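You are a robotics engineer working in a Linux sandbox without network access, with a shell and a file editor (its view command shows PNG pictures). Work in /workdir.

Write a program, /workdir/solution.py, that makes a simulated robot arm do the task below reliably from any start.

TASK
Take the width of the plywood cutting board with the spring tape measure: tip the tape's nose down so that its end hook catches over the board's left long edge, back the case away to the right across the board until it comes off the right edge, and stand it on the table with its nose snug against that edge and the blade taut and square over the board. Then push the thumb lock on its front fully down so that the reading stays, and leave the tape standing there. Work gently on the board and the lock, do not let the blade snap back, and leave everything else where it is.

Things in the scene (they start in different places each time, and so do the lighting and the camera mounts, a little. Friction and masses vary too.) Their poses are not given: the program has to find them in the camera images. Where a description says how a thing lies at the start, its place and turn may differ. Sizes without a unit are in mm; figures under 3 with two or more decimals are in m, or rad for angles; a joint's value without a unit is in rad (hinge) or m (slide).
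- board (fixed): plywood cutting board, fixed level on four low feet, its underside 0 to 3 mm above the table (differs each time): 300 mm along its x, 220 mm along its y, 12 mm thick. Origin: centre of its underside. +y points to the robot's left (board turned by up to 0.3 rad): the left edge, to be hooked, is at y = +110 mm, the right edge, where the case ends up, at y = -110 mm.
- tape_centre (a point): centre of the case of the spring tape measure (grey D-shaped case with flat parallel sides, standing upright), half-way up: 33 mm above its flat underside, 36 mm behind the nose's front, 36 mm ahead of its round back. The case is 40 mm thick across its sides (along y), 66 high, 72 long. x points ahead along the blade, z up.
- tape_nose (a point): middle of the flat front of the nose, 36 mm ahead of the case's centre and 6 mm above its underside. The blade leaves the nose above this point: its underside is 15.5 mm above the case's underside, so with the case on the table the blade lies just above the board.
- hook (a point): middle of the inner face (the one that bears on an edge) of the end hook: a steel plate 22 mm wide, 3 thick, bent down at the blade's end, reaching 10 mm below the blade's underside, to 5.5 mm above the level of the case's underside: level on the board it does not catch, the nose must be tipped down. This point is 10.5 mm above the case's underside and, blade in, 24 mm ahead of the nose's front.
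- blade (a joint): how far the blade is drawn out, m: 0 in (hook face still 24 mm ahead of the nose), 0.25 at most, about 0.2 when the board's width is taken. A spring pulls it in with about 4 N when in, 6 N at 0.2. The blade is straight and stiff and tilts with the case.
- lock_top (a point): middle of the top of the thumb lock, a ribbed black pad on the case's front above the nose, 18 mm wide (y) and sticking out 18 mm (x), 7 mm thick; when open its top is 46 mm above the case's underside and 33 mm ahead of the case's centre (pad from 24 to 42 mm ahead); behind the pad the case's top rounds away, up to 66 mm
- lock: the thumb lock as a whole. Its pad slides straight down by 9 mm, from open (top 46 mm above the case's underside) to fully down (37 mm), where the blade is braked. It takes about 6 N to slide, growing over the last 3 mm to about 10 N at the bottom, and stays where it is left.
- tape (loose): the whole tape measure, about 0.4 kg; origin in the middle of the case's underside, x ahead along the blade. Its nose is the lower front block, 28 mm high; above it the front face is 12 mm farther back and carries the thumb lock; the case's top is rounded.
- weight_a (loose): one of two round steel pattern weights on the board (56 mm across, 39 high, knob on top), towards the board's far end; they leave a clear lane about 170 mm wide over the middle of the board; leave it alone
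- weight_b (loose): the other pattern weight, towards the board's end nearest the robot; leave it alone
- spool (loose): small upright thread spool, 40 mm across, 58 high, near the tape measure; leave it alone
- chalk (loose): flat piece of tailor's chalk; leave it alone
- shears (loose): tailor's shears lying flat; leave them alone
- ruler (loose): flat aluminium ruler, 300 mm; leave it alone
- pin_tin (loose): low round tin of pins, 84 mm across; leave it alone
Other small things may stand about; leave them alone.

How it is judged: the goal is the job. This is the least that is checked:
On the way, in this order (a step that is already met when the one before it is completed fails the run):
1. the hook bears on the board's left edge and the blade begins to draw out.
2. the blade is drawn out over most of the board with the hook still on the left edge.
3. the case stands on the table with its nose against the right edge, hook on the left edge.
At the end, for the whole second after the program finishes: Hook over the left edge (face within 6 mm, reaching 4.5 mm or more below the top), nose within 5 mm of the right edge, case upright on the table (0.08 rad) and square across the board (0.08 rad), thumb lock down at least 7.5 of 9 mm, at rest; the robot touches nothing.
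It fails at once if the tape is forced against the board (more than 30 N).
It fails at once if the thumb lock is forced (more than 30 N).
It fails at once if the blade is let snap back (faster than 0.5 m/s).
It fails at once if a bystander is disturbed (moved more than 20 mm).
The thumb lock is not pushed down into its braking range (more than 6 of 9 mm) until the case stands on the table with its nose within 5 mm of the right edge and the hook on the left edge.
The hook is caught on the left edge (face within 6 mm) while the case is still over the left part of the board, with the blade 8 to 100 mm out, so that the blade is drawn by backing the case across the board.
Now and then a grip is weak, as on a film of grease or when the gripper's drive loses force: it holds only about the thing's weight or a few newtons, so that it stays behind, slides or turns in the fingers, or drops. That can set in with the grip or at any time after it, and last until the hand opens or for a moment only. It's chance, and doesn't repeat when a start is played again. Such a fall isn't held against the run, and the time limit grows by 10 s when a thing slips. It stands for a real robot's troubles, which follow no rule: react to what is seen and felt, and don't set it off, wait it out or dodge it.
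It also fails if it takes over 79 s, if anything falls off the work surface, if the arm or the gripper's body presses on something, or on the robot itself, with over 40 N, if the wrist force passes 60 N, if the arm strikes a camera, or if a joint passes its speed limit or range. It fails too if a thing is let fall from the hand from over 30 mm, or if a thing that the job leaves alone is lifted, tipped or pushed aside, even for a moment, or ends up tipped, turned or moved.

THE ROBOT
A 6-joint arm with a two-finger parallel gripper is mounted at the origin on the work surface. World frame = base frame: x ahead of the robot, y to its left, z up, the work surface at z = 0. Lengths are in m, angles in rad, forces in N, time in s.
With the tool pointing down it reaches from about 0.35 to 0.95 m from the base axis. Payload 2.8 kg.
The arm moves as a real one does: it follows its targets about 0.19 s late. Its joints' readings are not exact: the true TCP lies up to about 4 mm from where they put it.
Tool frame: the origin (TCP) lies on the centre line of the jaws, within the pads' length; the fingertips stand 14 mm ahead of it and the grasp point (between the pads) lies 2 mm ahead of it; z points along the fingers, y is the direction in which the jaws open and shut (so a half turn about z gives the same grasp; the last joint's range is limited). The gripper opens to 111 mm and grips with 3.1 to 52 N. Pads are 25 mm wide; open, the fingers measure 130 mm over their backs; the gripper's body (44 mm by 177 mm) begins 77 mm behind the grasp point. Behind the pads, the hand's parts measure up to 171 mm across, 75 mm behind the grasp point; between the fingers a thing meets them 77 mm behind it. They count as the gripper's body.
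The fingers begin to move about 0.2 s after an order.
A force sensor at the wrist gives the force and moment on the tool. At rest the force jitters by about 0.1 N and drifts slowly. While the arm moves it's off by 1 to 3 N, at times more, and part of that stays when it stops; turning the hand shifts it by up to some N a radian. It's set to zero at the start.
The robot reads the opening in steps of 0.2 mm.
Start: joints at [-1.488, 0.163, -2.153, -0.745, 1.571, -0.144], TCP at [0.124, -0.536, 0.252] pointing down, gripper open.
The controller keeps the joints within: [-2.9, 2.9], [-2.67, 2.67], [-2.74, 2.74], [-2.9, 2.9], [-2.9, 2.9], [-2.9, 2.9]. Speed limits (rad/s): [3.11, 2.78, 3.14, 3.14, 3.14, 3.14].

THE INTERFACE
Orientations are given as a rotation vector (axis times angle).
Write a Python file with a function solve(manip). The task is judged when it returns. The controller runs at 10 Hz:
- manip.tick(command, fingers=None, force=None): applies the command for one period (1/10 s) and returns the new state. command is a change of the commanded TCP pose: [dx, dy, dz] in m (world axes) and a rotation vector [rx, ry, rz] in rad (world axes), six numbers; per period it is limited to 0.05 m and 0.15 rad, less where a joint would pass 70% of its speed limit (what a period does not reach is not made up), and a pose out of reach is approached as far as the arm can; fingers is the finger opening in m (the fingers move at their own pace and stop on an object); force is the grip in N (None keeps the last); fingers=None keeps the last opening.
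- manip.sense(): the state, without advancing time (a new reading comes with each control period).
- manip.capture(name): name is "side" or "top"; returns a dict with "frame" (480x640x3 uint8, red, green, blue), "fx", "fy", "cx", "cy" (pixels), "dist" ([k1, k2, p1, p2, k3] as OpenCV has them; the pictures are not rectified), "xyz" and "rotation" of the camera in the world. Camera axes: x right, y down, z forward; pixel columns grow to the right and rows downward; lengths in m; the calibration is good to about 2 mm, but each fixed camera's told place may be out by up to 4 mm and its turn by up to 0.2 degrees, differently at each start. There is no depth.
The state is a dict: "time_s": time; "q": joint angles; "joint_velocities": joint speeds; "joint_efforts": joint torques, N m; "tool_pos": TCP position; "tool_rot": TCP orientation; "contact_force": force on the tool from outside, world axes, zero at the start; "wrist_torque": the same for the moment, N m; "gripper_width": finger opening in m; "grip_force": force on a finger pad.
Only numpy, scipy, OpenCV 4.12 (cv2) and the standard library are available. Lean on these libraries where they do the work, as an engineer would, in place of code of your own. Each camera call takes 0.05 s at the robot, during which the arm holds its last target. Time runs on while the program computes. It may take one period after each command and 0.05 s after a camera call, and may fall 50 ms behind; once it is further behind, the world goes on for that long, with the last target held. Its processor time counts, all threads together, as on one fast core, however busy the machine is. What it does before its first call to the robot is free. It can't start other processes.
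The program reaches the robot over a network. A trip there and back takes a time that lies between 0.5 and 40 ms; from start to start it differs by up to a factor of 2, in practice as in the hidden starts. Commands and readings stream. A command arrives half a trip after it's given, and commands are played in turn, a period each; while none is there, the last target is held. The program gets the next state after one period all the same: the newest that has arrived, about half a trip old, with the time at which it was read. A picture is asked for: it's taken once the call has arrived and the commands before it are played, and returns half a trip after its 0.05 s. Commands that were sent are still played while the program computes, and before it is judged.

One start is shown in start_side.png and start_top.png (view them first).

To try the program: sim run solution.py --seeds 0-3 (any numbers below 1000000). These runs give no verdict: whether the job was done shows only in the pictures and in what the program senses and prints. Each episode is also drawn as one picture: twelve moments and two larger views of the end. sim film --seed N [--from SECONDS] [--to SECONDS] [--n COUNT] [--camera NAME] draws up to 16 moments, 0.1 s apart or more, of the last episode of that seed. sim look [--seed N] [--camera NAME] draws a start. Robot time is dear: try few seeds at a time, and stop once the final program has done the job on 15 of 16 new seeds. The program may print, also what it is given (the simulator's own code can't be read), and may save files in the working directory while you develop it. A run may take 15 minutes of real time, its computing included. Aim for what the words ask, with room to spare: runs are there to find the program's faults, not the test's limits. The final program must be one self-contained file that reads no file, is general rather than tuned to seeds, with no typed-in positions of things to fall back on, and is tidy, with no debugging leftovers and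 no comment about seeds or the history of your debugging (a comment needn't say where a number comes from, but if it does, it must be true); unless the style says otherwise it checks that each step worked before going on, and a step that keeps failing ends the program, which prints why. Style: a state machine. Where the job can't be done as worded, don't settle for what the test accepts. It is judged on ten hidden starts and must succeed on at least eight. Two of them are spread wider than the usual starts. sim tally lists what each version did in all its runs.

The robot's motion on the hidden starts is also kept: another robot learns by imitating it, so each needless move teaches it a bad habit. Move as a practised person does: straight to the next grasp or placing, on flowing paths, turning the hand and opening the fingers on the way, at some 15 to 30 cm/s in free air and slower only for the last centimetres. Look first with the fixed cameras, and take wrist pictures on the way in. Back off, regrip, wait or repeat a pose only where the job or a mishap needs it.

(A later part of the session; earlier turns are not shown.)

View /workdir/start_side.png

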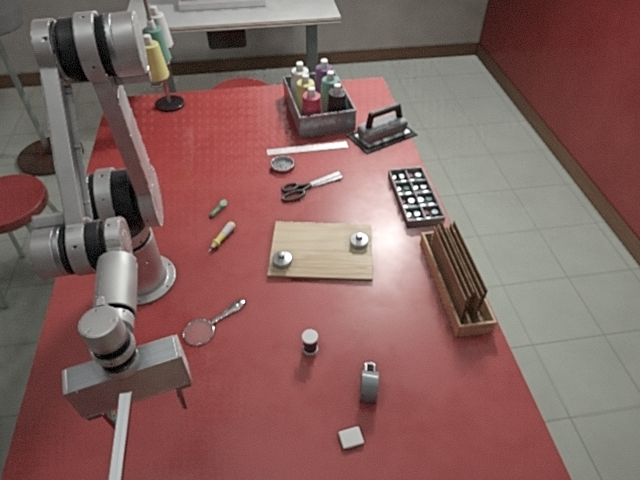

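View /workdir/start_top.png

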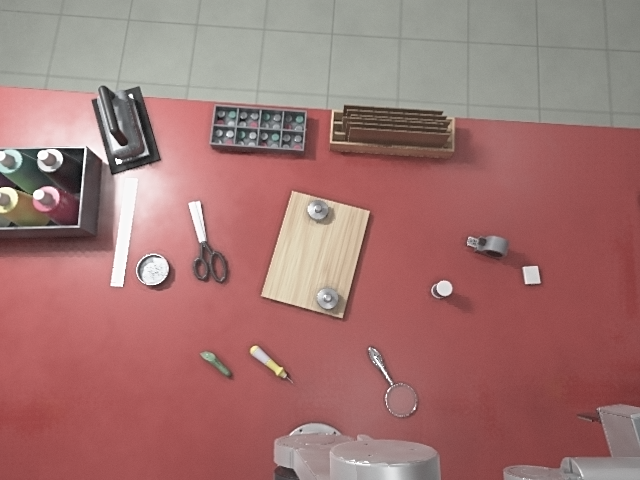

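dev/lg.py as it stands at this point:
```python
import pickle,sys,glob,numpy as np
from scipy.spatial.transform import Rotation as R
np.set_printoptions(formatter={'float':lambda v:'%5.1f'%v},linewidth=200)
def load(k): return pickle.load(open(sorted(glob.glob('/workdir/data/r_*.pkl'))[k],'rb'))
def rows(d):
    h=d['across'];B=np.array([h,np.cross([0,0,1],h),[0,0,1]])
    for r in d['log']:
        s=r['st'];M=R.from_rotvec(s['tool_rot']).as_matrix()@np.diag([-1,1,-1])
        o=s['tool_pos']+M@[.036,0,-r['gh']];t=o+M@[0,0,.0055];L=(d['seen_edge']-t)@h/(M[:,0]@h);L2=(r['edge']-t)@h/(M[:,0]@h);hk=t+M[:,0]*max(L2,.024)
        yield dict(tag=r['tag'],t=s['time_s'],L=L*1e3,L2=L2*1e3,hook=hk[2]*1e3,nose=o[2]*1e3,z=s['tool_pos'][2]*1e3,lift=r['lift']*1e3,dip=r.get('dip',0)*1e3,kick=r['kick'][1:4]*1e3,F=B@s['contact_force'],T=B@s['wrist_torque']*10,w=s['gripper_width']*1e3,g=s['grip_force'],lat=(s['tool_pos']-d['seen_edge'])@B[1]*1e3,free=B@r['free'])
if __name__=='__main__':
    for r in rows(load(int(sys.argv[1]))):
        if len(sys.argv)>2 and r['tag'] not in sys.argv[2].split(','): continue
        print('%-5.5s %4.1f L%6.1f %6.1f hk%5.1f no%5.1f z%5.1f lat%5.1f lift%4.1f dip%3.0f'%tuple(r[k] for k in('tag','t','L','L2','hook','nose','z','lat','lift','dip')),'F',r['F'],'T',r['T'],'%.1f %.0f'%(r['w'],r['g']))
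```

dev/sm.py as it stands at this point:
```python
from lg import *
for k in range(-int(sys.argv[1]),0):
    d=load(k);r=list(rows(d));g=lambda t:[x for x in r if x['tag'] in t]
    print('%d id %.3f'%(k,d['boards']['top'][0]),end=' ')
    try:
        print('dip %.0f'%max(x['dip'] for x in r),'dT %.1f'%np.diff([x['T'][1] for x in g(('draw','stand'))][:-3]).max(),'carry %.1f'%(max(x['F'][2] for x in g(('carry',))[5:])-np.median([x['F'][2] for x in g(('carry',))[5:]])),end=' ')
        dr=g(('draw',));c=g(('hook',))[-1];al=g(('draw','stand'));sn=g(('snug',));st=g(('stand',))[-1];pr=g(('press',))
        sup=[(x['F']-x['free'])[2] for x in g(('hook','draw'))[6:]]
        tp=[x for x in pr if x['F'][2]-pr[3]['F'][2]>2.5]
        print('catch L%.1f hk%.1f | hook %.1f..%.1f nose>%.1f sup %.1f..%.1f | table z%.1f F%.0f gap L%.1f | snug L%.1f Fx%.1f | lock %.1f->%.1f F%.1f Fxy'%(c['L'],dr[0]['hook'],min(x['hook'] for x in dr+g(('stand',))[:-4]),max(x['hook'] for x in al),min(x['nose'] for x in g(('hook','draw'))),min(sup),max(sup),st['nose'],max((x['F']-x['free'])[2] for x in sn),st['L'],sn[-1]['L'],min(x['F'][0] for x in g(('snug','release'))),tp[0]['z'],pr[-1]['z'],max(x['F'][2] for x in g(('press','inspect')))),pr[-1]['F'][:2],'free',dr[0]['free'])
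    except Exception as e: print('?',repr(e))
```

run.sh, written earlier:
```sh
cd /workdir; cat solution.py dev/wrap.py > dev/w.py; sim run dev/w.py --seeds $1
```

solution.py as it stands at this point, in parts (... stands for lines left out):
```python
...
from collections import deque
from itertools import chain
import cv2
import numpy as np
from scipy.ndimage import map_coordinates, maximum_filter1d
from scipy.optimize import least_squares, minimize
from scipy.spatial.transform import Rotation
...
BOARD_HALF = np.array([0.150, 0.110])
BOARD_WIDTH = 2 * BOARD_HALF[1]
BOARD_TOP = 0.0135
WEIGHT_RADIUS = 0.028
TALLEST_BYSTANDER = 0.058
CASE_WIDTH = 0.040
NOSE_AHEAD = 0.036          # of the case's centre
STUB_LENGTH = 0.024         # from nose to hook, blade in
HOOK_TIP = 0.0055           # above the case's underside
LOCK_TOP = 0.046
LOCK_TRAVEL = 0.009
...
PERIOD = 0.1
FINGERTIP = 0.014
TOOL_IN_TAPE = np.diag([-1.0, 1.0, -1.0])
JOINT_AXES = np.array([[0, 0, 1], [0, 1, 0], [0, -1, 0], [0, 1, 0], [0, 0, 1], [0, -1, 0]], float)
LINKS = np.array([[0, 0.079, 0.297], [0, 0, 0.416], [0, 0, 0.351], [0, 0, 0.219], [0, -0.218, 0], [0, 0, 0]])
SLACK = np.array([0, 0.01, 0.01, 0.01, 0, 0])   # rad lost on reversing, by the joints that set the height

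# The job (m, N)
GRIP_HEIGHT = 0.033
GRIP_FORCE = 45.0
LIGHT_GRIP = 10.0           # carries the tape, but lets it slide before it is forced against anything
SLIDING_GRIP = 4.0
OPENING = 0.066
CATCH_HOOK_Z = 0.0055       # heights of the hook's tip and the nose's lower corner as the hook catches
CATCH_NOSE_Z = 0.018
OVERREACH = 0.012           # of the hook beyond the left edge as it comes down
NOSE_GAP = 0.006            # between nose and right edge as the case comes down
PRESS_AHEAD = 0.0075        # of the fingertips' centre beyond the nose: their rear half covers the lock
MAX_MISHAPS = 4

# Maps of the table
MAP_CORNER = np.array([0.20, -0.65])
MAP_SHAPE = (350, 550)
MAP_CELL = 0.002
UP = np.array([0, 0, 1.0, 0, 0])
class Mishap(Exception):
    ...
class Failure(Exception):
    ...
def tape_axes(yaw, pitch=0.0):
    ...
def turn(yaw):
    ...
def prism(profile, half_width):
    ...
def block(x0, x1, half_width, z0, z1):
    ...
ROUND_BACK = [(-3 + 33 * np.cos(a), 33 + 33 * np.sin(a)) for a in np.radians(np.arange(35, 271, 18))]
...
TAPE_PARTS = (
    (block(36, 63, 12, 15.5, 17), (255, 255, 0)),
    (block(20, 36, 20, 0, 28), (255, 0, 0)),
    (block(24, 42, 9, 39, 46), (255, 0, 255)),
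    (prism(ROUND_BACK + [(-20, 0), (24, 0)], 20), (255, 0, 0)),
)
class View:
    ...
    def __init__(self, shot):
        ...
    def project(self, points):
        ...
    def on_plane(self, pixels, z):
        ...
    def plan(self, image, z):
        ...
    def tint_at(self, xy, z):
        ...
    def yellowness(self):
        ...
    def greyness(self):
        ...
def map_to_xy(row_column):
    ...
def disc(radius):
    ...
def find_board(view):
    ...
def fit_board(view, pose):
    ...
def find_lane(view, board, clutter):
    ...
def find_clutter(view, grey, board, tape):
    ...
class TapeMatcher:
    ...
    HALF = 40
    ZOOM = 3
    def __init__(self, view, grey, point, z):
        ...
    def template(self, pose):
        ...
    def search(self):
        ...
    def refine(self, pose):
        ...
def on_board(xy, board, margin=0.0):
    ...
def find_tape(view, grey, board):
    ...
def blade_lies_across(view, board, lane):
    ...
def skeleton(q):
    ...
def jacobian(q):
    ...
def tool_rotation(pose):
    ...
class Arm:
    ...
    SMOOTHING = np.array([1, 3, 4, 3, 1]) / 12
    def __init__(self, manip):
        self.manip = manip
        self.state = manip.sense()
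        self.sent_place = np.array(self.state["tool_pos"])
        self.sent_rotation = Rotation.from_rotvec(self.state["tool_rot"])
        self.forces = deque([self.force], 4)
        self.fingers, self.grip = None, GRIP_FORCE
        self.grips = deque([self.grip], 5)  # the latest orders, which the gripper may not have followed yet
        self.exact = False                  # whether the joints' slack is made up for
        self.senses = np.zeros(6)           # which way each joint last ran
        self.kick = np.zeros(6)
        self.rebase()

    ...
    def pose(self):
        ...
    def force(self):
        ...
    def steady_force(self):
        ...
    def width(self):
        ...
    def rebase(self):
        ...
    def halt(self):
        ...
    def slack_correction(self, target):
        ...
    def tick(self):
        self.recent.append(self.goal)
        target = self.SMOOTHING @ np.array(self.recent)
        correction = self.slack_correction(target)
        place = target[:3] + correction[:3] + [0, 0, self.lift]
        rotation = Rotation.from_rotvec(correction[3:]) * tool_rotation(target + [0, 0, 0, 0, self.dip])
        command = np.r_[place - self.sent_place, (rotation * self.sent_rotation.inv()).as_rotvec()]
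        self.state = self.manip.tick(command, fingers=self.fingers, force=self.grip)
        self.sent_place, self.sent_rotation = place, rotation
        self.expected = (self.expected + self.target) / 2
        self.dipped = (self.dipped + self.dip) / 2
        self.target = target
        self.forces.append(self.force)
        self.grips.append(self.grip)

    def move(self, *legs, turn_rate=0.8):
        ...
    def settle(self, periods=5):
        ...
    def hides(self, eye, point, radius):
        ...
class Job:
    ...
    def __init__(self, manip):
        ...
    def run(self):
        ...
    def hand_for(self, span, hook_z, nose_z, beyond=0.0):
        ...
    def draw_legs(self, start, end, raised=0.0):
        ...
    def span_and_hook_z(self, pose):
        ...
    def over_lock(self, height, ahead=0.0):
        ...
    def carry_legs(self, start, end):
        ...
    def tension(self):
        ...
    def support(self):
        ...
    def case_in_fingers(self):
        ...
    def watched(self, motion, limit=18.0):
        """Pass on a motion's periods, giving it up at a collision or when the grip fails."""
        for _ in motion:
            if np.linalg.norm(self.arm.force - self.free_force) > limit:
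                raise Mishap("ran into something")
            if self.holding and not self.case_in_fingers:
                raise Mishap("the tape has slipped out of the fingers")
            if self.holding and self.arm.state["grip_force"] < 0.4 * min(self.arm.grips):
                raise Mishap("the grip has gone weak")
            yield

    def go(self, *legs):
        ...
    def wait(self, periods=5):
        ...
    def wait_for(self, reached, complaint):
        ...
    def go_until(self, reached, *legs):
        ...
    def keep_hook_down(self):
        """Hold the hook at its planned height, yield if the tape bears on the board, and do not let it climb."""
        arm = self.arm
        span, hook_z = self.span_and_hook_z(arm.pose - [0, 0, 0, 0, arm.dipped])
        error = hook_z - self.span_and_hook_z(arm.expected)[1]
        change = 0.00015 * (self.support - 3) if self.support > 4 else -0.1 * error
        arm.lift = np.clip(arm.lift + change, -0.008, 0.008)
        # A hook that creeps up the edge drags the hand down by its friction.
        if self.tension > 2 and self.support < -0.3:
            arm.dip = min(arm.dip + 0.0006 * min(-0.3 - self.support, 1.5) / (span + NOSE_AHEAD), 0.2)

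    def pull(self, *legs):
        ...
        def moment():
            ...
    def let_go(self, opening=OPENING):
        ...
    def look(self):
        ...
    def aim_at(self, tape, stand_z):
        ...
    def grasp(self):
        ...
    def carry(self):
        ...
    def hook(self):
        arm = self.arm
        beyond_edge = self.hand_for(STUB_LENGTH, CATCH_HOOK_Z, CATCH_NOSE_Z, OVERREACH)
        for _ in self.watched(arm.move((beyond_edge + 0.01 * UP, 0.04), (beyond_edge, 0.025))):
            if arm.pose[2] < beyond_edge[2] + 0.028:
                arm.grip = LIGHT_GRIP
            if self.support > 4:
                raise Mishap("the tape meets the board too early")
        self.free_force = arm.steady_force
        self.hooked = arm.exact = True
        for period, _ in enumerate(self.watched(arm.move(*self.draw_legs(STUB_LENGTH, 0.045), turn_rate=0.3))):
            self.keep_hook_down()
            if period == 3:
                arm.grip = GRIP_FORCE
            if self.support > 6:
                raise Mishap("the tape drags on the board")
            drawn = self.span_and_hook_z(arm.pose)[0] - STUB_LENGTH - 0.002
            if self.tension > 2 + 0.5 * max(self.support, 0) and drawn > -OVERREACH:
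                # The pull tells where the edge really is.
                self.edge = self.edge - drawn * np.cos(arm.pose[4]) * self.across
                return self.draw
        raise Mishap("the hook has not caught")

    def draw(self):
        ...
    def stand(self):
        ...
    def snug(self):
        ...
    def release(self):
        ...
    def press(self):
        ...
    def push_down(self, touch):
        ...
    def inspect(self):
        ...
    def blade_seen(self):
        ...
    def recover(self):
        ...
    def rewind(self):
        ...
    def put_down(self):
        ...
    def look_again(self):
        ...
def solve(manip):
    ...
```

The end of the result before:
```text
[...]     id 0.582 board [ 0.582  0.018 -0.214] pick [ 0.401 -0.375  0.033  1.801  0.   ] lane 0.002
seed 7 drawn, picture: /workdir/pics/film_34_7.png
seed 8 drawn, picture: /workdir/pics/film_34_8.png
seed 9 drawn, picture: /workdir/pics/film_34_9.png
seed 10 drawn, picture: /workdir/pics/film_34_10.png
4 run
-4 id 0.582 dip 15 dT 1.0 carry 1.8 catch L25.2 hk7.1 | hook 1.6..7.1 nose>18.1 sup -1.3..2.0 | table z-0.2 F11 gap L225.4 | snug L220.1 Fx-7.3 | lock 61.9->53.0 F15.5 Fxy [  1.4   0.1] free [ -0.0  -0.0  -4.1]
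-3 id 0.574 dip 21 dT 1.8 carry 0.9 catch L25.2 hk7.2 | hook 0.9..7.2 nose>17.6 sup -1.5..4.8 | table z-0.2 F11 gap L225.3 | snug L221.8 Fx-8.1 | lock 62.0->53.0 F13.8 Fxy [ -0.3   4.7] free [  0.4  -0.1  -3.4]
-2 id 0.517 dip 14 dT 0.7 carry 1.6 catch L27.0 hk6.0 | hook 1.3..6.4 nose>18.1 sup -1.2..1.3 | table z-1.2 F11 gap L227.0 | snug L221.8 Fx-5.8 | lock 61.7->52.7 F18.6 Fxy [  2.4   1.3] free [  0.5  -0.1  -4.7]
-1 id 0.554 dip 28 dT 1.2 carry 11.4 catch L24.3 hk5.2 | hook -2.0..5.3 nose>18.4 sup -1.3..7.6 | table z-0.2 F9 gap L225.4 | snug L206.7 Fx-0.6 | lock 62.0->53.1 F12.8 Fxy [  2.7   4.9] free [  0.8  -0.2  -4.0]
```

```bash
cd /workdir; python3 dev/lg.py -1 | awk '($2>5.8 && $2<9.5) || ($2>17.3 && $2<19.5) || ($2>24 && $2<28.5)'; echo;  python3 dev/lg.py -3 | awk '$2>6.4 && $2<13'
```

```text
carry  5.9 L 292.8  292.8 hk-76.0 no 43.7 z 90.3 lat 42.3 lift 0.0 dip  0 F [ -0.1  -0.6  -3.7] T [ -1.1  -6.1   0.2] 39.8 45
carry  6.0 L 269.5  269.5 hk-73.7 no 42.8 z 89.9 lat 41.0 lift 0.0 dip  0 F [ -0.4  -0.4  -4.1] T [ -1.1  -6.5   0.3] 39.8 45
carry  6.1 L 246.4  246.4 hk-69.9 no 42.3 z 89.9 lat 38.9 lift 0.0 dip  0 F [  0.0   0.3  -4.4] T [ -0.7  -7.2  -0.1] 39.8 45
carry  6.2 L 223.5  223.5 hk-63.9 no 43.1 z 91.1 lat 34.7 lift 0.0 dip  0 F [  0.8   0.3  -3.8] T [ -0.8  -7.4   0.0] 39.8 45
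carry  6.3 L 200.0  200.0 hk-56.4 no 43.8 z 92.1 lat 30.6 lift 0.0 dip  0 F [  1.1  -0.9  -4.1] T [ -0.7  -7.9   0.1] 39.8 45
carry  6.4 L 175.9  175.9 hk-47.4 no 44.4 z 93.1 lat 26.5 lift 0.0 dip  0 F [  0.0   0.2  -4.0] T [ -0.6  -8.2  -0.2] 39.8 45
carry  6.5 L 151.1  151.1 hk-36.8 no 45.1 z 94.0 lat 22.5 lift 0.0 dip  0 F [ -0.2   0.3  -4.6] T [ -0.7  -8.6   0.1] 39.8 45
carry  6.6 L 125.5  125.5 hk-24.5 no 45.7 z 94.9 lat 18.4 lift 0.0 dip  0 F [  1.1  -0.0  -4.0] T [ -0.6  -8.8  -0.1] 39.8 45
carry  6.7 L  98.9   98.9 hk-10.3 no 46.4 z 95.8 lat 14.3 lift 0.0 dip  0 F [  0.2  -0.3  -4.5] T [ -0.4  -9.6  -0.1] 39.8 45
hook   6.8 L  71.6   71.6 hk  6.8 no 48.3 z 97.8 lat  9.9 lift 0.0 dip  0 F [  0.1   0.5  -4.6] T [ -0.5 -10.0  -0.1] 39.8 45
hook   6.9 L  45.3   45.3 hk 25.8 no 51.3 z101.0 lat  5.2 lift 0.0 dip  0 F [  1.5  -0.4  -3.0] T [ -0.5 -10.1   0.2] 39.8 45
hook   7.0 L  24.6   24.6 hk 38.8 no 51.1 z100.9 lat  2.1 lift 0.0 dip  0 F [  1.9  -0.6  -3.8] T [ -0.5 -10.7   0.2] 39.8 45
hook   7.1 L  12.4   12.4 hk 35.0 no 47.2 z 97.0 lat  0.8 lift 0.0 dip  0 F [  1.4  -0.2  -3.6] T [ -0.2 -10.7   0.1] 39.8 45
hook   7.2 L   8.1    8.1 hk 28.3 no 40.7 z 90.6 lat  0.4 lift 0.0 dip  0 F [  0.7   0.2  -4.6] T [ -0.2 -10.7  -0.0] 39.8 45
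hook   7.3 L   8.5    8.5 hk 21.1 no 33.6 z 83.5 lat  1.4 lift 0.0 dip  0 F [  0.2  -0.5  -4.9] T [ -0.3 -10.7   0.1] 40.2 10
hook   7.4 L   9.6    9.6 hk 15.6 no 28.2 z 78.0 lat  2.6 lift 0.0 dip  0 F [  0.3   0.7  -4.8] T [  0.1 -10.9  -0.5] 40.2 10
hook   7.5 L   9.4    9.4 hk 13.3 no 25.9 z 75.7 lat  1.4 lift 0.0 dip  0 F [ -0.4   1.0  -4.4] T [  0.9  -9.5  -0.7] 40.0 10
hook   7.6 L   9.1    9.1 hk 11.4 no 23.9 z 73.8 lat  0.5 lift 0.0 dip  0 F [ -0.4   1.3   2.9] T [  2.6  -1.3  -1.3] 40.0 10
recov  7.7 L   9.0    9.0 hk 10.3 no 22.9 z 72.7 lat -0.7 lift 0.7 dip  0 F [ -1.6   0.1   5.6] T [  0.2   3.3   0.1] 40.0 10
recov  7.8 L   9.0    9.0 hk  9.9 no 22.4 z 72.3 lat -0.6 lift 0.7 dip  0 F [ -1.1  -0.1   4.0] T [ -0.6   0.5   0.2] 40.0 10
recov  7.9 L   8.5    8.5 hk 10.6 no 23.2 z 73.0 lat -0.4 lift 0.7 dip  0 F [ -0.0  -0.1  -4.7] T [ -0.3 -10.6   0.2] 40.0 10
recov  8.0 L   6.1    6.1 hk 16.1 no 28.5 z 78.3 lat -0.8 lift 0.7 dip  0 F [  0.2   0.5  -5.3] T [  0.3 -10.7  -0.5] 40.0 10
recov  8.1 L   4.1    4.1 hk 24.3 no 36.3 z 86.0 lat -0.3 lift 0.7 dip  0 F [  1.1   0.9  -4.9] T [  0.5 -11.0  -0.4] 40.0 10
recov  8.2 L   7.0    7.0 hk 31.6 no 42.7 z 92.2 lat -0.1 lift 0.7 dip  0 F [  0.7   0.6  -3.3] T [ -0.1  -9.4  -0.1] 40.0 10
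recov  8.3 L  11.1   11.1 hk 35.6 no 45.4 z 94.5 lat -0.5 lift 0.7 dip  0 F [  0.7  -0.6  -3.3] T [ -0.3  -8.8   0.1] 40.0 10
recov  8.4 L  16.0   16.0 hk 36.5 no 44.7 z 93.1 lat -0.4 lift 0.7 dip  0 F [  1.0  -0.2  -4.0] T [ -0.2  -8.0   0.1] 40.0 10
recov  8.5 L  21.0   21.0 hk 36.4 no 42.7 z 90.1 lat -0.1 lift 0.7 dip  0 F [  0.9   0.4  -4.3] T [ -0.2  -7.0   0.0] 40.0 10
recov  8.6 L  25.8   25.8 hk 36.1 no 41.2 z 87.2 lat -0.1 lift 0.7 dip  0 F [  0.8   0.1  -3.6] T [ -0.1  -5.8   0.1] 40.0 10
recov  8.7 L  30.4   30.4 hk 36.2 no 40.7 z 85.0 lat -0.6 lift 0.7 dip  0 F [  1.0  -0.2  -4.4] T [ -0.1  -4.6   0.0] 40.0 10
recov  8.8 L  35.2   35.2 hk 37.8 no 41.1 z 83.3 lat -1.3 lift 0.7 dip  0 F [  0.5   0.3  -5.2] T [ -0.2  -3.4   0.0] 40.0 4
recov  8.9 L  40.2   40.2 hk 40.7 no 42.0 z 82.1 lat -2.1 lift 0.7 dip  0 F [ -0.0  -0.5  -5.0] T [ -0.2  -2.0  -0.0] 40.0 4
recov  9.0 L  45.3   45.3 hk 42.8 no 42.0 z 80.0 lat -2.6 lift 0.7 dip  0 F [ -0.3  -0.7  -4.4] T [ -0.1  -0.7  -0.0] 40.0 4
recov  9.1 L  49.5   49.5 hk 43.6 no 40.7 z 77.1 lat -2.7 lift 0.7 dip  0 F [ -1.0  -0.3  -4.2] T [ -0.0   0.3  -0.1] 40.0 4
recov  9.2 L  51.9   51.9 hk 43.0 no 38.7 z 74.2 lat -2.8 lift 0.7 dip  0 F [ -0.1  -0.0  -4.4] T [ -0.1   0.5   0.0] 40.0 4
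recov  9.3 L  52.9   52.9 hk 39.7 no 34.8 z 69.7 lat -2.2 lift 0.7 dip  0 F [  0.2  -0.1  -4.2] T [ -0.3   0.5   0.0] 40.0 4
recov  9.4 L  53.3   53.3 hk 34.8 no 29.6 z 64.4 lat -1.0 lift 0.7 dip  0 F [  0.2   0.1  -4.9] T [  0.1   0.6  -0.0] 40.0 4
hook  17.4 L   6.2    6.2 hk 21.6 no 34.0 z 83.8 lat  0.3 lift 0.0 dip  0 F [  0.9  -0.5  -4.3] T [ -0.3 -10.6   0.1] 40.0 10
hook  17.4 L   8.0    8.0 hk 15.8 no 28.4 z 78.2 lat  2.1 lift 0.0 dip  0 F [  0.2   0.6  -4.7] T [  0.3 -10.9  -0.5] 40.0 10
hook  17.6 L   8.1    8.1 hk 13.1 no 25.7 z 75.5 lat  1.4 lift 0.0 dip  0 F [  0.4   0.1  -4.0] T [ -0.5 -10.5   0.0] 40.0 10
hook  17.6 L   7.8    7.8 hk 11.0 no 23.5 z 73.3 lat  0.8 lift 0.0 dip  0 F [  0.4  -0.0  -3.8] T [ -0.2 -10.7  -0.0] 40.0 10
hook  17.8 L   7.7    7.7 hk  9.1 no 21.6 z 71.4 lat  0.4 lift 0.0 dip  0 F [  0.6   0.1  -4.5] T [ -0.2 -10.7   0.1] 40.0 10
hook  17.9 L   7.5    7.5 hk  7.9 no 20.4 z 70.2 lat -0.2 lift 0.0 dip  0 F [  0.5  -0.0  -4.4] T [ -0.0 -10.6  -0.1] 40.0 10
hook  17.9 L   7.1    7.1 hk  7.7 no 20.2 z 70.0 lat -1.1 lift-0.1 dip  0 F [  0.1   0.0  -4.2] T [  0.0 -10.6  -0.1] 39.8 45
hook  18.1 L   8.0    8.0 hk  8.3 no 20.8 z 70.6 lat -2.5 lift-0.2 dip  0 F [  0.9  -0.9  -3.7] T [ -0.8 -10.6   0.5] 39.8 45
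hook  18.1 L  12.4   12.4 hk  7.8 no 20.3 z 70.1 lat -2.0 lift-0.4 dip  0 F [  0.4  -0.1  -4.2] T [ -0.1 -10.7   0.0] 39.8 45
hook  18.2 L  16.8   16.8 hk  7.2 no 19.7 z 69.5 lat -1.2 lift-0.6 dip  0 F [  0.3   0.0  -4.3] T [ -0.3 -10.5  -0.1] 39.8 45
hook  18.4 L  20.8   20.8 hk  7.1 no 19.6 z 69.4 lat -1.1 lift-0.8 dip  0 F [  0.6   0.1  -4.1] T [ -0.2 -10.6  -0.1] 39.8 45
hook  18.4 L  23.6   23.6 hk  6.9 no 19.2 z 69.0 lat -0.9 lift-0.9 dip  0 F [  0.9  -0.2  -4.0] T [ -0.3 -11.6   0.2] 39.8 45
hook  18.6 L  24.3   24.3 hk  6.3 no 18.4 z 68.1 lat -0.6 lift-1.1 dip  0 F [  4.8  -1.3  -3.5] T [ -2.3 -19.2   1.0] 39.8 45
draw  18.6 L  25.2   26.9 hk  5.2 no 18.6 z 68.2 lat -0.6 lift-1.1 dip  0 F [  5.0  -1.7  -5.0] T [ -2.9 -20.3   1.3] 39.8 45
draw  18.8 L  26.6   28.3 hk  5.3 no 19.0 z 68.5 lat -0.5 lift-1.1 dip  7 F [  4.6  -0.5  -5.3] T [ -0.9 -19.7   0.3] 39.8 45
draw  18.9 L  28.2   29.8 hk  5.2 no 19.3 z 68.7 lat -0.5 lift-1.3 dip 16 F [  4.8  -0.0  -5.0] T [  0.2 -19.6   0.1] 39.8 45
draw  18.9 L  29.6   31.2 hk  4.9 no 19.3 z 68.6 lat -0.5 lift-1.4 dip 22 F [  5.7   1.0  -4.3] T [  1.7 -20.1  -0.8] 39.8 45
draw  19.1 L  30.9   32.5 hk  4.5 no 19.1 z 68.2 lat -0.5 lift-1.6 dip 22 F [  6.3   1.4  -2.9] T [  2.6 -20.8  -0.8] 39.8 45
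draw  19.1 L  32.1   33.6 hk  4.3 no 18.9 z 67.8 lat -0.6 lift-1.7 dip 22 F [  6.4   0.9  -2.8] T [  1.7 -20.9  -0.5] 39.8 45
draw  19.2 L  33.5   35.0 hk  4.0 no 18.7 z 67.3 lat -0.6 lift-1.8 dip 22 F [  6.9   0.9  -2.4] T [  1.8 -20.9  -0.5] 39.8 45
draw  19.4 L  35.1   36.6 hk  3.8 no 18.6 z 66.9 lat -0.6 lift-1.9 dip 22 F [  6.2   0.4  -2.0] T [  1.3 -20.7  -0.3] 39.8 45
draw  19.4 L  36.8   38.3 hk  3.6 no 18.5 z 66.5 lat -0.6 lift-1.9 dip 22 F [  6.4   0.3  -1.9] T [  0.6 -20.4   0.1] 39.8 45
stand 24.1 L 225.3  226.6 hk -2.3 no  0.1 z 35.9 lat  1.9 lift-4.0 dip 28 F [  5.7  -2.0  -1.6] T [ -4.4 -19.7  -4.8] 39.8 45
stand 24.1 L 225.4  226.7 hk -2.3 no -0.2 z 35.5 lat  1.6 lift-4.0 dip 28 F [  7.5   1.4   7.6] T [  4.7 -21.6  -2.4] 39.8 45
snug  24.2 L 225.8  227.1 hk -2.8 no -0.5 z 35.2 lat  1.4 lift-4.0 dip 28 F [  5.3   0.3   4.7] T [  0.9 -10.2  -0.7] 40.0 4
snug  24.4 L 225.9  227.2 hk -2.9 no -0.6 z 35.1 lat  1.4 lift-4.0 dip 28 F [  4.9   0.3   5.1] T [  0.8  -9.6  -0.7] 40.0 4
snug  24.4 L 226.1  227.4 hk -3.0 no -0.6 z 35.1 lat  1.3 lift-4.0 dip 28 F [  0.5   2.0  -0.3] T [  4.6  -0.9  -0.4] 40.0 4
snug  24.6 L 226.6  227.9 hk -3.5 no -0.8 z 35.0 lat  0.7 lift-4.0 dip 28 F [  0.1   2.8   0.5] T [  6.1  -0.3   0.3] 40.0 4
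snug  24.6 L 226.8  228.1 hk -4.6 no -1.9 z 33.9 lat  0.4 lift-4.0 dip 28 F [ -0.1   3.2   0.4] T [  6.7  -0.3   0.3] 40.0 4
snug  24.8 L 226.8  228.0 hk -5.4 no -2.8 z 33.0 lat  0.4 lift-4.0 dip 28 F [  0.1   2.5   0.3] T [  4.8  -0.2   0.6] 40.0 4
snug  24.9 L 226.7  228.0 hk -5.7 no -3.1 z 32.6 lat  0.4 lift-4.0 dip 28 F [ -0.6   2.1   0.3] T [  4.0   0.8   0.8] 40.0 4
snug  24.9 L 224.9  226.2 hk -5.7 no -3.2 z 32.6 lat  0.1 lift-4.0 dip 28 F [ -0.3   3.7   0.2] T [  7.6   0.6   0.5] 40.2 4
snug  25.1 L 222.3  223.5 hk -5.6 no -3.2 z 32.6 lat -0.4 lift-4.0 dip 28 F [ -0.2   3.4   0.2] T [  7.8   0.6   0.6] 40.2 4
snug  25.1 L 219.8  221.1 hk -5.5 no -3.2 z 32.6 lat -0.9 lift-4.0 dip 28 F [ -0.3   3.8  -0.1] T [  8.0   0.5   0.7] 40.2 4
snug  25.2 L 217.8  219.1 hk -5.4 no -3.2 z 32.6 lat -1.3 lift-4.0 dip 28 F [ -0.2   3.7   0.1] T [  8.1   0.6   0.6] 40.2 4
snug  25.4 L 216.0  217.3 hk -5.4 no -3.2 z 32.6 lat -1.6 lift-4.0 dip 28 F [ -0.5   3.9   0.1] T [  8.3   0.6   0.7] 40.2 4
snug  25.4 L 214.5  215.7 hk -5.3 no -3.2 z 32.6 lat -1.8 lift-4.0 dip 28 F [ -0.4   4.1  -0.1] T [  8.4   0.6   0.7] 40.2 4
snug  25.6 L 212.9  214.1 hk -5.3 no -3.2 z 32.5 lat -2.0 lift-4.0 dip 28 F [ -0.5   0.7  -0.2] T [  1.4   0.5   0.7] 40.2 4
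snug  25.6 L 211.0  212.3 hk -5.5 no -3.6 z 32.2 lat -1.5 lift-4.0 dip 28 F [ -0.4  -2.5   0.2] T [ -4.6   0.5   0.9] 40.2 4
snug  25.8 L 209.2  210.5 hk -5.9 no -4.1 z 31.6 lat -0.7 lift-4.0 dip 28 F [ -0.3  -2.2   0.2] T [ -4.6   0.5   0.8] 40.0 4
snug  25.9 L 207.7  209.0 hk -6.1 no -4.6 z 31.1 lat -0.0 lift-4.0 dip 28 F [ -0.2  -2.5   0.1] T [ -5.4   0.3   0.8] 40.0 4
snug  25.9 L 206.7  208.0 hk -6.3 no -4.8 z 30.9 lat  0.3 lift-4.0 dip 28 F [ -0.3  -2.9   0.2] T [ -6.2   0.3   0.6] 40.0 4
recov 26.1 L 206.2  207.4 hk -6.3 no -4.9 z 30.8 lat  0.5 lift-4.0 dip 28 F [ -0.0  -1.9  -0.4] T [ -4.1   0.0   0.7] 40.0 4
recov 26.1 L 206.1  207.4 hk -6.3 no -4.8 z 30.9 lat  0.5 lift-4.0 dip 28 F [  0.0  -1.7  -0.3] T [ -4.2  -0.4   0.6] 40.0 4
recov 26.2 L 206.1  207.4 hk -6.3 no -4.9 z 30.8 lat  0.6 lift-4.0 dip 28 F [ -0.0   0.1  -0.1] T [ -0.1  -0.1  -0.0] 45.9 0
recov 26.4 L 206.2  207.5 hk -6.5 no -4.9 z 30.8 lat  0.7 lift 0.0 dip  0 F [ -0.1  -0.1   0.0] T [ -0.1  -0.2  -0.1] 57.4 0
recov 26.4 L 206.3  207.5 hk -6.5 no -4.9 z 30.8 lat  0.7 lift 0.0 dip  0 F [ -0.1  -0.6   0.4] T [ -0.4  -0.0  -0.1] 64.7 0
recov 26.6 L 206.2  207.4 hk -5.1 no -3.4 z 32.4 lat  1.1 lift 0.0 dip  0 F [  0.2   0.3  -0.8] T [  0.2  -0.2  -0.0] 65.9 0
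recov 26.6 L 206.3  207.6 hk  1.2 no  3.0 z 38.8 lat  0.6 lift 0.0 dip  0 F [  0.4  -0.2  -0.5] T [ -0.0  -0.3  -0.0] 65.9 0
recov 26.8 L 206.3  207.6 hk 12.0 no 13.8 z 49.6 lat  0.6 lift 0.0 dip  0 F [  0.3   0.3  -0.0] T [ -0.1  -0.2   0.0] 65.9 0
recov 26.9 L 206.6  207.9 hk 26.5 no 28.5 z 64.3 lat -0.3 lift 0.0 dip  0 F [  0.2  -0.3  -0.1] T [  0.0  -0.2   0.0] 65.9 0
look_ 27.0 L 207.1  208.3 hk 51.4 no 53.8 z 89.6 lat -1.6 lift 0.0 dip  0 F [  0.4  -0.1   0.9] T [ -0.2  -0.1  -0.0] 65.9 0
look_ 27.1 L 206.7  208.0 hk 61.1 no 63.3 z 99.1 lat -0.4 lift 0.0 dip  0 F [ -0.3  -1.0  -0.0] T [ -0.1  -0.2  -0.1] 65.9 0
look_ 27.2 L 206.6  207.9 hk 71.6 no 73.6 z109.4 lat  3.0 lift 0.0 dip  0 F [  0.4  -0.5  -0.4] T [ -0.2  -0.8  -0.1] 65.9 0
look_ 27.3 L 212.4  213.7 hk 82.8 no 85.2 z121.0 lat 10.3 lift 0.0 dip  0 F [  0.8  -1.4  -0.3] T [ -0.4  -0.7  -0.0] 65.9 0
look_ 27.4 L 224.1  225.4 hk 91.4 no 94.4 z130.2 lat 23.3 lift 0.0 dip  0 F [  0.7  -1.0   0.5] T [ -0.4  -0.5   0.0] 65.9 0
look_ 27.5 L 239.4  240.7 hk 96.9 no100.4 z136.2 lat 41.3 lift 0.0 dip  0 F [  0.1  -0.4   0.1] T [ -0.0  -0.3  -0.0] 65.9 0
look_ 27.6 L 256.1  257.4 hk101.0 no104.3 z140.1 lat 62.2 lift 0.0 dip  0 F [  0.2  -0.1   0.1] T [ -0.0  -0.1  -0.0] 65.9 0
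look_ 27.7 L 273.2  274.5 hk105.7 no108.8 z144.4 lat 82.9 lift 0.0 dip  0 F [ -0.0   0.2  -0.2] T [  0.0  -0.1   0.2] 65.9 0
look_ 27.8 L 290.8  292.1 hk110.7 no113.8 z149.4 lat103.3 lift 0.0 dip  0 F [  0.4  -1.0  -0.4] T [ -0.1  -0.1   0.1] 65.9 0
look_ 27.9 L 308.6  309.8 hk115.7 no119.1 z154.6 lat123.6 lift 0.0 dip  0 F [  0.0   0.4   0.1] T [ -0.0  -0.2  -0.0] 65.9 0
look_ 28.0 L 326.9  328.2 hk120.7 no125.1 z160.6 lat143.3 lift 0.0 dip  0 F [  0.5   0.3  -0.1] T [ -0.1  -0.0   0.0] 65.9 0
look_ 28.1 L 345.3  346.5 hk125.4 no130.9 z166.5 lat163.1 lift 0.0 dip  0 F [  0.1   0.8  -0.1] T [ -0.0  -0.1   0.0] 65.9 0
look_ 28.2 L 362.8  364.1 hk130.3 no135.7 z171.3 lat183.8 lift 0.0 dip  0 F [ -0.3   0.4   0.5] T [  0.0  -0.1  -0.1] 65.9 0
look_ 28.3 L 380.0  381.3 hk135.0 no140.6 z176.2 lat203.8 lift 0.0 dip  0 F [ -0.9   0.8   0.2] T [  0.1   0.1   0.0] 65.9 0
look_ 28.4 L 395.2  396.5 hk139.1 no145.1 z180.7 lat221.5 lift 0.0 dip  0 F [  0.2  -0.0  -0.6] T [  0.3   0.1   0.0] 65.9 0

hook   6.5 L   7.2    7.2 hk 23.5 no 35.9 z 85.8 lat  0.7 lift 0.0 dip  0 F [  0.1  -0.0  -3.4] T [ -0.3  -9.6   0.1] 40.0 10
hook   6.6 L   8.5    8.5 hk 18.3 no 30.9 z 80.8 lat  1.4 lift 0.0 dip  0 F [  0.0  -0.5  -3.1] T [ -0.3  -9.6   0.2] 40.0 10
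hook   6.7 L   9.8    9.8 hk 14.0 no 26.6 z 76.5 lat  2.3 lift 0.0 dip  0 F [ -0.6   0.8  -4.3] T [  0.3  -9.8  -0.4] 40.0 10
hook   6.8 L   8.7    8.7 hk 11.4 no 24.0 z 73.9 lat  1.4 lift-0.0 dip  0 F [ -0.2  -0.1  -3.9] T [ -0.4  -9.7   0.1] 40.0 10
hook   6.9 L   8.0    8.0 hk  9.5 no 22.1 z 72.0 lat  0.5 lift-0.1 dip  0 F [ -0.2   0.0  -3.8] T [ -0.3  -9.6  -0.0] 40.0 10
hook   7.0 L   7.0    7.0 hk  8.6 no 21.1 z 71.1 lat -0.3 lift-0.2 dip  0 F [  0.1   0.5  -3.8] T [ -0.2  -9.7  -0.1] 40.0 10
hook   7.1 L   5.9    5.9 hk  9.2 no 21.6 z 71.6 lat -1.6 lift-0.3 dip  0 F [  0.3  -0.4  -2.9] T [ -0.5  -9.4   0.5] 39.8 45
hook   7.2 L   7.9    7.9 hk  7.5 no 19.9 z 69.9 lat -0.2 lift-0.6 dip  0 F [  0.3   0.5  -3.3] T [  0.1  -9.7  -0.2] 39.8 45
hook   7.3 L  12.7   12.7 hk  5.8 no 18.4 z 68.3 lat  0.6 lift-0.7 dip  0 F [  0.2  -0.1  -4.2] T [ -0.0 -10.0  -0.1] 39.8 45
hook   7.4 L  16.5   16.5 hk  6.6 no 19.1 z 69.0 lat -0.0 lift-0.7 dip  0 F [ -0.1   0.0  -3.6] T [ -0.3  -9.5   0.0] 39.8 45
hook   7.5 L  19.7   19.7 hk  7.9 no 20.3 z 70.2 lat -0.9 lift-0.8 dip  0 F [  0.2   0.2  -3.6] T [ -0.1  -9.6  -0.1] 39.8 45
hook   7.6 L  22.8   22.8 hk  8.6 no 20.8 z 70.7 lat -1.6 lift-1.1 dip  0 F [  0.2  -0.5  -3.6] T [ -0.3  -9.0   0.3] 39.8 45
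hook   7.7 L  24.3   24.3 hk  8.2 no 20.3 z 70.2 lat -1.2 lift-1.3 dip  0 F [  0.3  -0.3  -3.8] T [ -0.0  -9.4  -0.0] 39.8 45
hook   7.8 L  25.2   25.2 hk  7.7 no 20.0 z 69.7 lat -1.0 lift-1.6 dip  0 F [  3.5  -0.4  -4.9] T [ -0.5 -16.6   0.3] 39.8 45
draw   7.9 L  25.7   26.5 hk  7.2 no 19.8 z 69.4 lat -1.0 lift-1.8 dip 12 F [  4.7  -0.2  -4.6] T [ -0.6 -19.0   0.3] 39.8 45
draw   8.0 L  26.9   27.7 hk  6.9 no 19.7 z 69.2 lat -1.0 lift-2.0 dip 21 F [  5.6   0.3  -2.8] T [  0.6 -19.9  -0.3] 39.8 45
draw   8.1 L  28.0   28.8 hk  6.5 no 19.6 z 69.0 lat -1.1 lift-2.3 dip 21 F [  6.9   0.8  -1.3] T [  1.2 -20.5  -0.5] 39.8 45
draw   8.2 L  29.3   30.1 hk  5.8 no 19.2 z 68.4 lat -1.2 lift-2.6 dip 21 F [  6.5  -0.5  -1.9] T [ -0.0 -20.6  -0.0] 39.8 45
draw   8.3 L  30.8   31.6 hk  5.1 no 18.7 z 67.8 lat -1.1 lift-2.9 dip 21 F [  6.5  -0.2  -2.1] T [ -0.4 -20.3   0.1] 39.8 45
draw   8.4 L  32.3   33.1 hk  4.6 no 18.3 z 67.2 lat -1.0 lift-3.1 dip 21 F [  6.3   0.3  -1.8] T [ -0.2 -19.9   0.2] 39.8 45
draw   8.5 L  33.9   34.6 hk  4.2 no 18.1 z 66.6 lat -1.0 lift-3.2 dip 21 F [  6.1   0.1  -1.7] T [ -0.2 -19.7   0.1] 39.8 45
draw   8.6 L  35.5   36.3 hk  3.8 no 17.9 z 66.2 lat -1.0 lift-3.2 dip 21 F [  6.0  -0.4  -1.8] T [ -0.3 -19.4  -0.0] 39.8 45
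draw   8.7 L  37.3   38.0 hk  3.5 no 17.7 z 65.7 lat -0.9 lift-3.3 dip 21 F [  5.6  -0.1  -2.0] T [ -0.3 -19.2   0.2] 39.8 45
draw   8.8 L  39.2   39.9 hk  3.3 no 17.6 z 65.3 lat -0.9 lift-3.3 dip 21 F [  6.0  -0.2  -2.0] T [ -0.4 -19.0   0.1] 39.8 45
draw   8.9 L  41.2   41.9 hk  3.1 no 17.6 z 65.0 lat -0.9 lift-3.2 dip 21 F [  5.7  -0.2  -1.8] T [ -0.6 -18.7   0.2] 39.8 45
draw   9.0 L  43.3   44.0 hk  3.0 no 17.7 z 64.7 lat -0.9 lift-3.2 dip 21 F [  6.1   0.1  -1.3] T [ -0.2 -18.9   0.0] 39.8 45
draw   9.1 L  45.5   46.2 hk  3.0 no 17.8 z 64.5 lat -0.9 lift-3.2 dip 21 F [  5.9  -0.2  -1.3] T [  0.1 -19.0   0.1] 39.8 45
draw   9.2 L  47.9   48.6 hk  3.0 no 17.9 z 64.3 lat -0.9 lift-3.1 dip 21 F [  6.3   0.2  -1.1] T [  0.3 -19.0   0.1] 39.8 45
draw   9.3 L  50.5   51.2 hk  3.0 no 18.1 z 64.2 lat -0.9 lift-3.1 dip 21 F [  6.0   0.1  -0.6] T [  0.5 -19.1   0.0] 39.8 45
draw   9.4 L  53.3   54.0 hk  3.0 no 18.3 z 64.0 lat -0.9 lift-3.1 dip 21 F [  6.2   0.7  -0.3] T [  0.6 -19.3   0.1] 39.8 45
draw   9.5 L  56.3   57.0 hk  3.0 no 18.5 z 63.9 lat -0.9 lift-3.0 dip 21 F [  6.7   0.3   0.2] T [  0.5 -19.4   0.2] 39.8 45
draw   9.6 L  59.5   60.2 hk  3.0 no 18.7 z 63.7 lat -1.0 lift-3.0 dip 21 F [  6.6   0.4   0.7] T [  0.6 -19.7   0.2] 39.8 45
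draw   9.7 L  62.9   63.6 hk  3.0 no 18.9 z 63.6 lat -1.0 lift-2.8 dip 21 F [  6.1   0.4   0.4] T [  0.5 -19.9   0.1] 39.8 45
draw   9.8 L  66.6   67.3 hk  3.0 no 19.2 z 63.5 lat -1.0 lift-2.8 dip 21 F [  6.4   0.3   0.7] T [  0.4 -20.1   0.2] 39.8 45
draw   9.9 L  70.6   71.3 hk  3.0 no 19.4 z 63.4 lat -1.0 lift-2.7 dip 21 F [  5.8  -0.0   0.6] T [  0.4 -20.1   0.3] 39.8 45
draw  10.0 L  74.8   75.5 hk  2.9 no 19.7 z 63.4 lat -1.0 lift-2.5 dip 21 F [  6.4   0.5   0.6] T [  0.1 -20.3   0.1] 39.8 45
draw  10.1 L  79.3   79.9 hk  2.9 no 19.9 z 63.3 lat -1.0 lift-2.4 dip 21 F [  6.4  -0.1   0.3] T [ -0.1 -20.1   0.1] 39.8 45
draw  10.2 L  84.0   84.7 hk  2.9 no 20.1 z 63.1 lat -1.0 lift-2.4 dip 21 F [  6.6  -0.1   0.2] T [ -0.2 -20.3   0.0] 39.8 45
draw  10.3 L  89.0   89.7 hk  2.9 no 20.2 z 62.9 lat -1.0 lift-2.4 dip 21 F [  6.0   0.1   0.1] T [ -0.4 -20.2   0.0] 39.8 45
draw  10.4 L  94.3   94.9 hk  2.8 no 20.2 z 62.5 lat -1.0 lift-2.4 dip 21 F [  6.1  -0.2   0.8] T [ -0.4 -20.6   0.2] 39.8 45
draw  10.5 L  99.9  100.5 hk  2.7 no 20.2 z 62.2 lat -1.0 lift-2.3 dip 21 F [  5.8  -0.1   1.3] T [ -0.3 -21.0   0.1] 39.8 45
draw  10.6 L 105.8  106.5 hk  2.6 no 20.2 z 61.8 lat -1.0 lift-2.0 dip 21 F [  6.0   0.5   1.4] T [ -0.5 -21.3   0.0] 39.8 45
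draw  10.7 L 112.2  112.8 hk  2.5 no 20.3 z 61.6 lat -1.0 lift-1.7 dip 21 F [  6.2   0.1   0.6] T [ -0.7 -21.2  -0.2] 39.8 45
draw  10.8 L 119.0  119.6 hk  2.5 no 20.5 z 61.5 lat -1.0 lift-1.6 dip 21 F [  6.3  -0.2   0.9] T [ -1.1 -21.0  -0.3] 39.8 45
draw  10.9 L 126.1  126.7 hk  2.5 no 20.6 z 61.4 lat -1.0 lift-1.4 dip 21 F [  6.3  -0.6  -0.3] T [ -1.2 -20.6  -0.4] 39.8 45
draw  11.0 L 133.4  134.1 hk  2.5 no 20.7 z 61.2 lat -0.9 lift-1.5 dip 21 F [  6.3  -1.1  -0.3] T [ -1.4 -20.6  -0.5] 39.8 45
draw  11.1 L 140.9  141.6 hk  2.4 no 20.8 z 61.1 lat -0.9 lift-1.5 dip 21 F [  6.2  -0.3  -0.9] T [ -1.5 -20.5  -0.6] 39.8 45
draw  11.2 L 148.4  149.1 hk  2.2 no 20.8 z 60.8 lat -0.9 lift-1.6 dip 21 F [  6.0  -0.0  -0.3] T [ -1.3 -20.9  -0.7] 39.8 45
draw  11.3 L 156.0  156.6 hk  2.0 no 20.7 z 60.5 lat -0.9 lift-1.7 dip 21 F [  5.9  -0.7  -0.2] T [ -1.3 -21.1  -0.7] 39.8 45
draw  11.4 L 163.6  164.2 hk  1.8 no 20.6 z 60.2 lat -0.9 lift-1.8 dip 21 F [  5.7  -0.4  -0.5] T [ -1.4 -21.6  -0.7] 39.8 45
draw  11.5 L 171.3  171.9 hk  1.5 no 20.5 z 59.9 lat -0.8 lift-1.9 dip 21 F [  5.9   0.0  -0.7] T [ -1.4 -21.2  -0.8] 39.8 45
draw  11.6 L 178.9  179.6 hk  1.3 no 20.4 z 59.7 lat -0.8 lift-1.9 dip 21 F [  6.3  -0.3  -0.4] T [ -1.5 -21.4  -0.7] 39.8 45
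draw  11.7 L 186.6  187.3 hk  1.2 no 20.4 z 59.5 lat -0.9 lift-2.0 dip 21 F [  5.8  -0.3  -0.6] T [ -1.3 -21.5  -0.7] 39.8 45
draw  11.8 L 194.3  195.0 hk  1.0 no 20.3 z 59.3 lat -0.9 lift-2.0 dip 21 F [  6.0  -0.5  -1.2] T [ -1.0 -21.9  -0.8] 39.8 45
stand 11.9 L 202.0  202.7 hk  0.9 no 20.4 z 59.2 lat -0.9 lift-2.1 dip 21 F [  6.5  -0.6  -0.6] T [ -1.0 -21.9  -0.7] 39.8 45
stand 12.0 L 209.6  210.2 hk  0.9 no 20.4 z 59.2 lat -0.9 lift-2.1 dip 21 F [  6.5   0.2  -1.4] T [ -0.2 -21.5   0.0] 39.8 45
stand 12.1 L 216.2  216.9 hk  1.1 no 20.6 z 59.2 lat -1.0 lift-2.2 dip 21 F [  6.4   0.6  -1.5] T [  1.1 -20.2   1.3] 39.8 45
stand 12.2 L 221.2  221.8 hk  1.6 no 20.6 z 59.0 lat -1.2 lift-2.3 dip 21 F [  6.2   1.0  -2.2] T [  2.8 -18.4   2.7] 39.8 45
stand 12.3 L 224.0  224.6 hk  1.6 no 19.5 z 57.7 lat -1.2 lift-2.5 dip 21 F [  6.1   1.1  -2.3] T [  2.6 -18.2   2.9] 39.8 45
stand 12.4 L 225.1  225.7 hk  1.6 no 17.8 z 55.7 lat -1.3 lift-2.6 dip 21 F [  5.9   1.5  -2.3] T [  2.8 -18.0   2.8] 39.8 45
stand 12.5 L 225.4  226.0 hk  1.7 no 15.8 z 53.5 lat -1.3 lift-2.8 dip 21 F [  6.0   1.3  -2.2] T [  2.8 -17.9   2.9] 39.8 45
stand 12.6 L 225.4  226.1 hk  1.7 no 13.7 z 51.1 lat -1.4 lift-3.0 dip 21 F [  6.5   1.2  -2.4] T [  2.9 -17.6   3.4] 39.8 45
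stand 12.7 L 225.4  226.0 hk  1.7 no 11.5 z 48.6 lat -1.5 lift-3.1 dip 21 F [  6.1   1.4  -2.2] T [  3.1 -17.7   3.6] 39.8 45
stand 12.8 L 225.4  226.0 hk  1.7 no  9.3 z 46.0 lat -1.5 lift-3.1 dip 21 F [  6.2   1.5  -2.0] T [  3.4 -17.7   3.7] 39.8 45
stand 12.9 L 225.4  226.0 hk  1.6 no  7.2 z 43.6 lat -1.6 lift-3.1 dip 21 F [  6.1   1.9  -1.8] T [  3.4 -17.7   3.9] 39.8 45
```

```bash
cd /workdir; python3 - <<'E'
s=open('solution.py').read()
def sub(a,b,new):
    global s
    i=s.index(a);j=s.index(b,i);s=s[:i]+new+s[j:]
def rep(a,b):
    global s
    assert a in s,a
    s=s.replace(a,b)
sub("LIGHT_GRIP = ","CATCH_HOOK_Z = ","SLIDING_GRIP = 4.0          # so light that the case slides in the pads before it is forced against anything\nOPENING = 0.066\n")
rep('''(beyond_edge + 0.01 * UP, 0.04), (beyond_edge, 0.025))):
            if arm.pose[2] < beyond_edge[2] + 0.028:
                arm.grip = LIGHT_GRIP
            if self.support > 4:''','''(beyond_edge + 0.012 * UP, 0.04), (beyond_edge, 0.016))):
            if self.support > 3:''')
rep("for period, _ in enumerate(self.watched(arm.move(*self.draw_legs(STUB_LENGTH, 0.045), turn_rate=0.3))):","for _ in self.watched(arm.move(*self.draw_legs(STUB_LENGTH, 0.045), turn_rate=0.3)):")
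rep('''            if period == 3:
                arm.grip = GRIP_FORCE
''','')
rep("if self.support > 6:","if self.support > 5:")
sub("        # A hook that creeps","    def pull(",'''        # A hook that creeps up the edge drags the hand down by its friction; a blade on the edge pushes it up.
        if self.tension > 2 and span > 0.035:
            excess = np.clip(self.support - np.clip(self.support, -0.3, 2.3), -1.5, 1.5)
            arm.dip = np.clip(arm.dip - 0.0005 * excess / max(span + NOSE_AHEAD, 0.1), 0, 0.2)

''')
rep('''0.4 * min(self.arm.grips):''','''0.4 * self.arm.grip:''')
rep("        self.grips = deque([self.grip], 5)  # the latest orders, which the gripper may not have followed yet\n","")
rep("        self.grips.append(self.grip)\n","")
rep("PRESS_AHEAD = 0.0075 ","PRESS_AHEAD = 0.0085 ")
open('solution.py','w').write(s)
E
bash dev/run.sh 11-17; python3 dev/sm.py 7
```

```text
seed 11: ran (20.1 s, 0.26 s of it while the program computed)
  peaks (forces smoothed over 0.04 s; joint_speed as a share of its limit): {'wrist_N': 16.91, 'joint_speed': 0.48}
  printed:
    The tape stands locked at the right edge, its blade across the board.
    id 0.556 board [ 0.556 -0.016 -0.281] pick [ 0.439 -0.225  0.033  2.079  0.   ] lane 0.002
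seed 12: ran (21.57 s, 0.26 s of it while the program computed)
  peaks (forces smoothed over 0.04 s; joint_speed as a share of its limit): {'wrist_N': 14.0, 'joint_speed': 0.4}
  printed:
    The tape stands locked at the right edge, its blade across the board.
    id 0.603 board [ 0.603  0.1   -0.198] pick [ 0.498 -0.212  0.033  1.698  0.   ] lane 0.005
seed 13: ran (20.74 s, 0.22 s of it while the program computed)
  peaks (forces smoothed over 0.04 s; joint_speed as a share of its limit): {'wrist_N': 15.98, 'joint_speed': 0.35}
  printed:
    The tape stands locked at the right edge, its blade across the board.
    id 0.538 board [ 0.538  0.074 -0.141] pick [ 0.491 -0.306  0.033  1.519  0.   ] lane 0.002
seed 14: ran (20.66 s, 0.23 s of it while the program computed)
  peaks (forces smoothed over 0.04 s; joint_speed as a share of its limit): {'wrist_N': 18.68, 'joint_speed': 0.24}
  printed:
    The tape stands locked at the right edge, its blade across the board.
    id 0.57 board [ 0.57  -0.089  0.217] pick [ 0.39  -0.258  0.033  1.638  0.   ] lane 0.030
seed 15: ran (21.56 s, 0.24 s of it while the program computed)
  peaks (forces smoothed over 0.04 s; joint_speed as a share of its limit): {'wrist_N': 15.93, 'joint_speed': 0.49}
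  printed:
    The tape stands locked at the right edge, its blade across the board.
    id 0.557 board [ 0.557  0.153 -0.273] pick [ 0.558 -0.216  0.033  2.268  0.   ] lane 0.003
seed 16: ran (20.82 s, 0.2 s of it while the program computed)
  peaks (forces smoothed over 0.04 s; joint_speed as a share of its limit): {'wrist_N': 19.58, 'joint_speed': 0.33}
  printed:
    The tape stands locked at the right edge, its blade across the board.
    id 0.532 board [ 0.532 -0.024 -0.094] pick [ 0.615 -0.298  0.033  1.972  0.   ] lane 0.001
seed 17: ran (20.23 s, 0.22 s of it while the program computed)
  peaks (forces smoothed over 0.04 s; joint_speed as a share of its limit): {'wrist_N': 15.85, 'joint_speed': 0.38}
  printed:
    The tape stands locked at the right edge, its blade across the board.
    id 0.547 board [ 0.547  0.029 -0.079] pick [ 0.302 -0.322  0.033  0.794  0.   ] lane 0.002
seed 11 drawn, picture: /workdir/pics/film_41_11.png
seed 12 drawn, picture: /workdir/pics/film_41_12.png
seed 13 drawn, picture: /workdir/pics/film_41_13.png
seed 14 drawn, picture: /workdir/pics/film_41_14.png
seed 15 drawn, picture: /workdir/pics/film_41_15.png
seed 16 drawn, picture: /workdir/pics/film_41_16.png
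seed 17 drawn, picture: /workdir/pics/film_41_17.png
7 run
-7 id 0.570 dip 12 dT 1.4 carry 1.2 catch L27.1 hk8.1 | hook 3.0..8.1 nose>17.3 sup -2.1..2.1 | table z0.8 F11 gap L226.6 | snug L222.3 Fx-8.1 | lock 62.8->53.5 F17.3 Fxy [  3.8   2.9] free [  0.0  -0.1  -3.8]
-6 id 0.603 dip 10 dT 2.9 carry 0.8 catch L22.7 hk6.7 | hook 3.9..6.7 nose>18.0 sup -0.6..1.3 | table z-0.0 F11 gap L223.9 | snug L219.4 Fx-6.8 | lock 62.0->53.1 F13.9 Fxy [  1.3   3.8] free [  0.0   0.2  -4.4]
-5 id 0.538 dip 10 dT 1.3 carry 1.1 catch L27.4 hk7.3 | hook 2.4..7.3 nose>18.3 sup -1.2..1.8 | table z-0.7 F10 gap L227.5 | snug L222.3 Fx-6.7 | lock 61.7->52.7 F16.3 Fxy [  1.8  -0.9] free [  0.4  -0.2  -4.2]
-4 id 0.556 dip 8 dT 0.9 carry 0.6 catch L23.7 hk6.7 | hook 3.1..6.7 nose>18.1 sup -1.4..2.2 | table z0.0 F11 gap L224.7 | snug L219.7 Fx-8.2 | lock 61.8->52.8 F16.8 Fxy [  1.7   0.4] free [  0.2   0.2  -3.6]
-3 id 0.532 dip 27 dT 1.2 carry 1.4 catch L24.4 hk4.9 | hook -2.0..6.8 nose>17.4 sup -1.6..2.1 | table z-1.4 F12 gap L225.7 | snug L220.7 Fx-7.1 | lock 61.7->52.8 F19.2 Fxy [  1.6   1.6] free [ -0.3   0.1  -4.5]
-2 id 0.547 dip 8 dT 1.0 carry 0.8 catch L28.6 hk7.7 | hook 2.9..7.7 nose>18.4 sup -1.3..1.8 | table z0.5 F10 gap L227.9 | snug L224.5 Fx-7.8 | lock 61.8->52.9 F15.8 Fxy [  0.8  -0.3] free [ -0.1  -0.0  -3.9]
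-1 id 0.557 dip 10 dT 1.0 carry 1.4 catch L24.7 hk6.9 | hook 3.8..6.9 nose>18.1 sup -0.8..1.4 | table z-0.8 F10 gap L224.6 | snug L221.3 Fx-6.6 | lock 61.9->52.8 F15.4 Fxy [ -1.1   4.4] free [ -0.1   0.2  -3.8]
```

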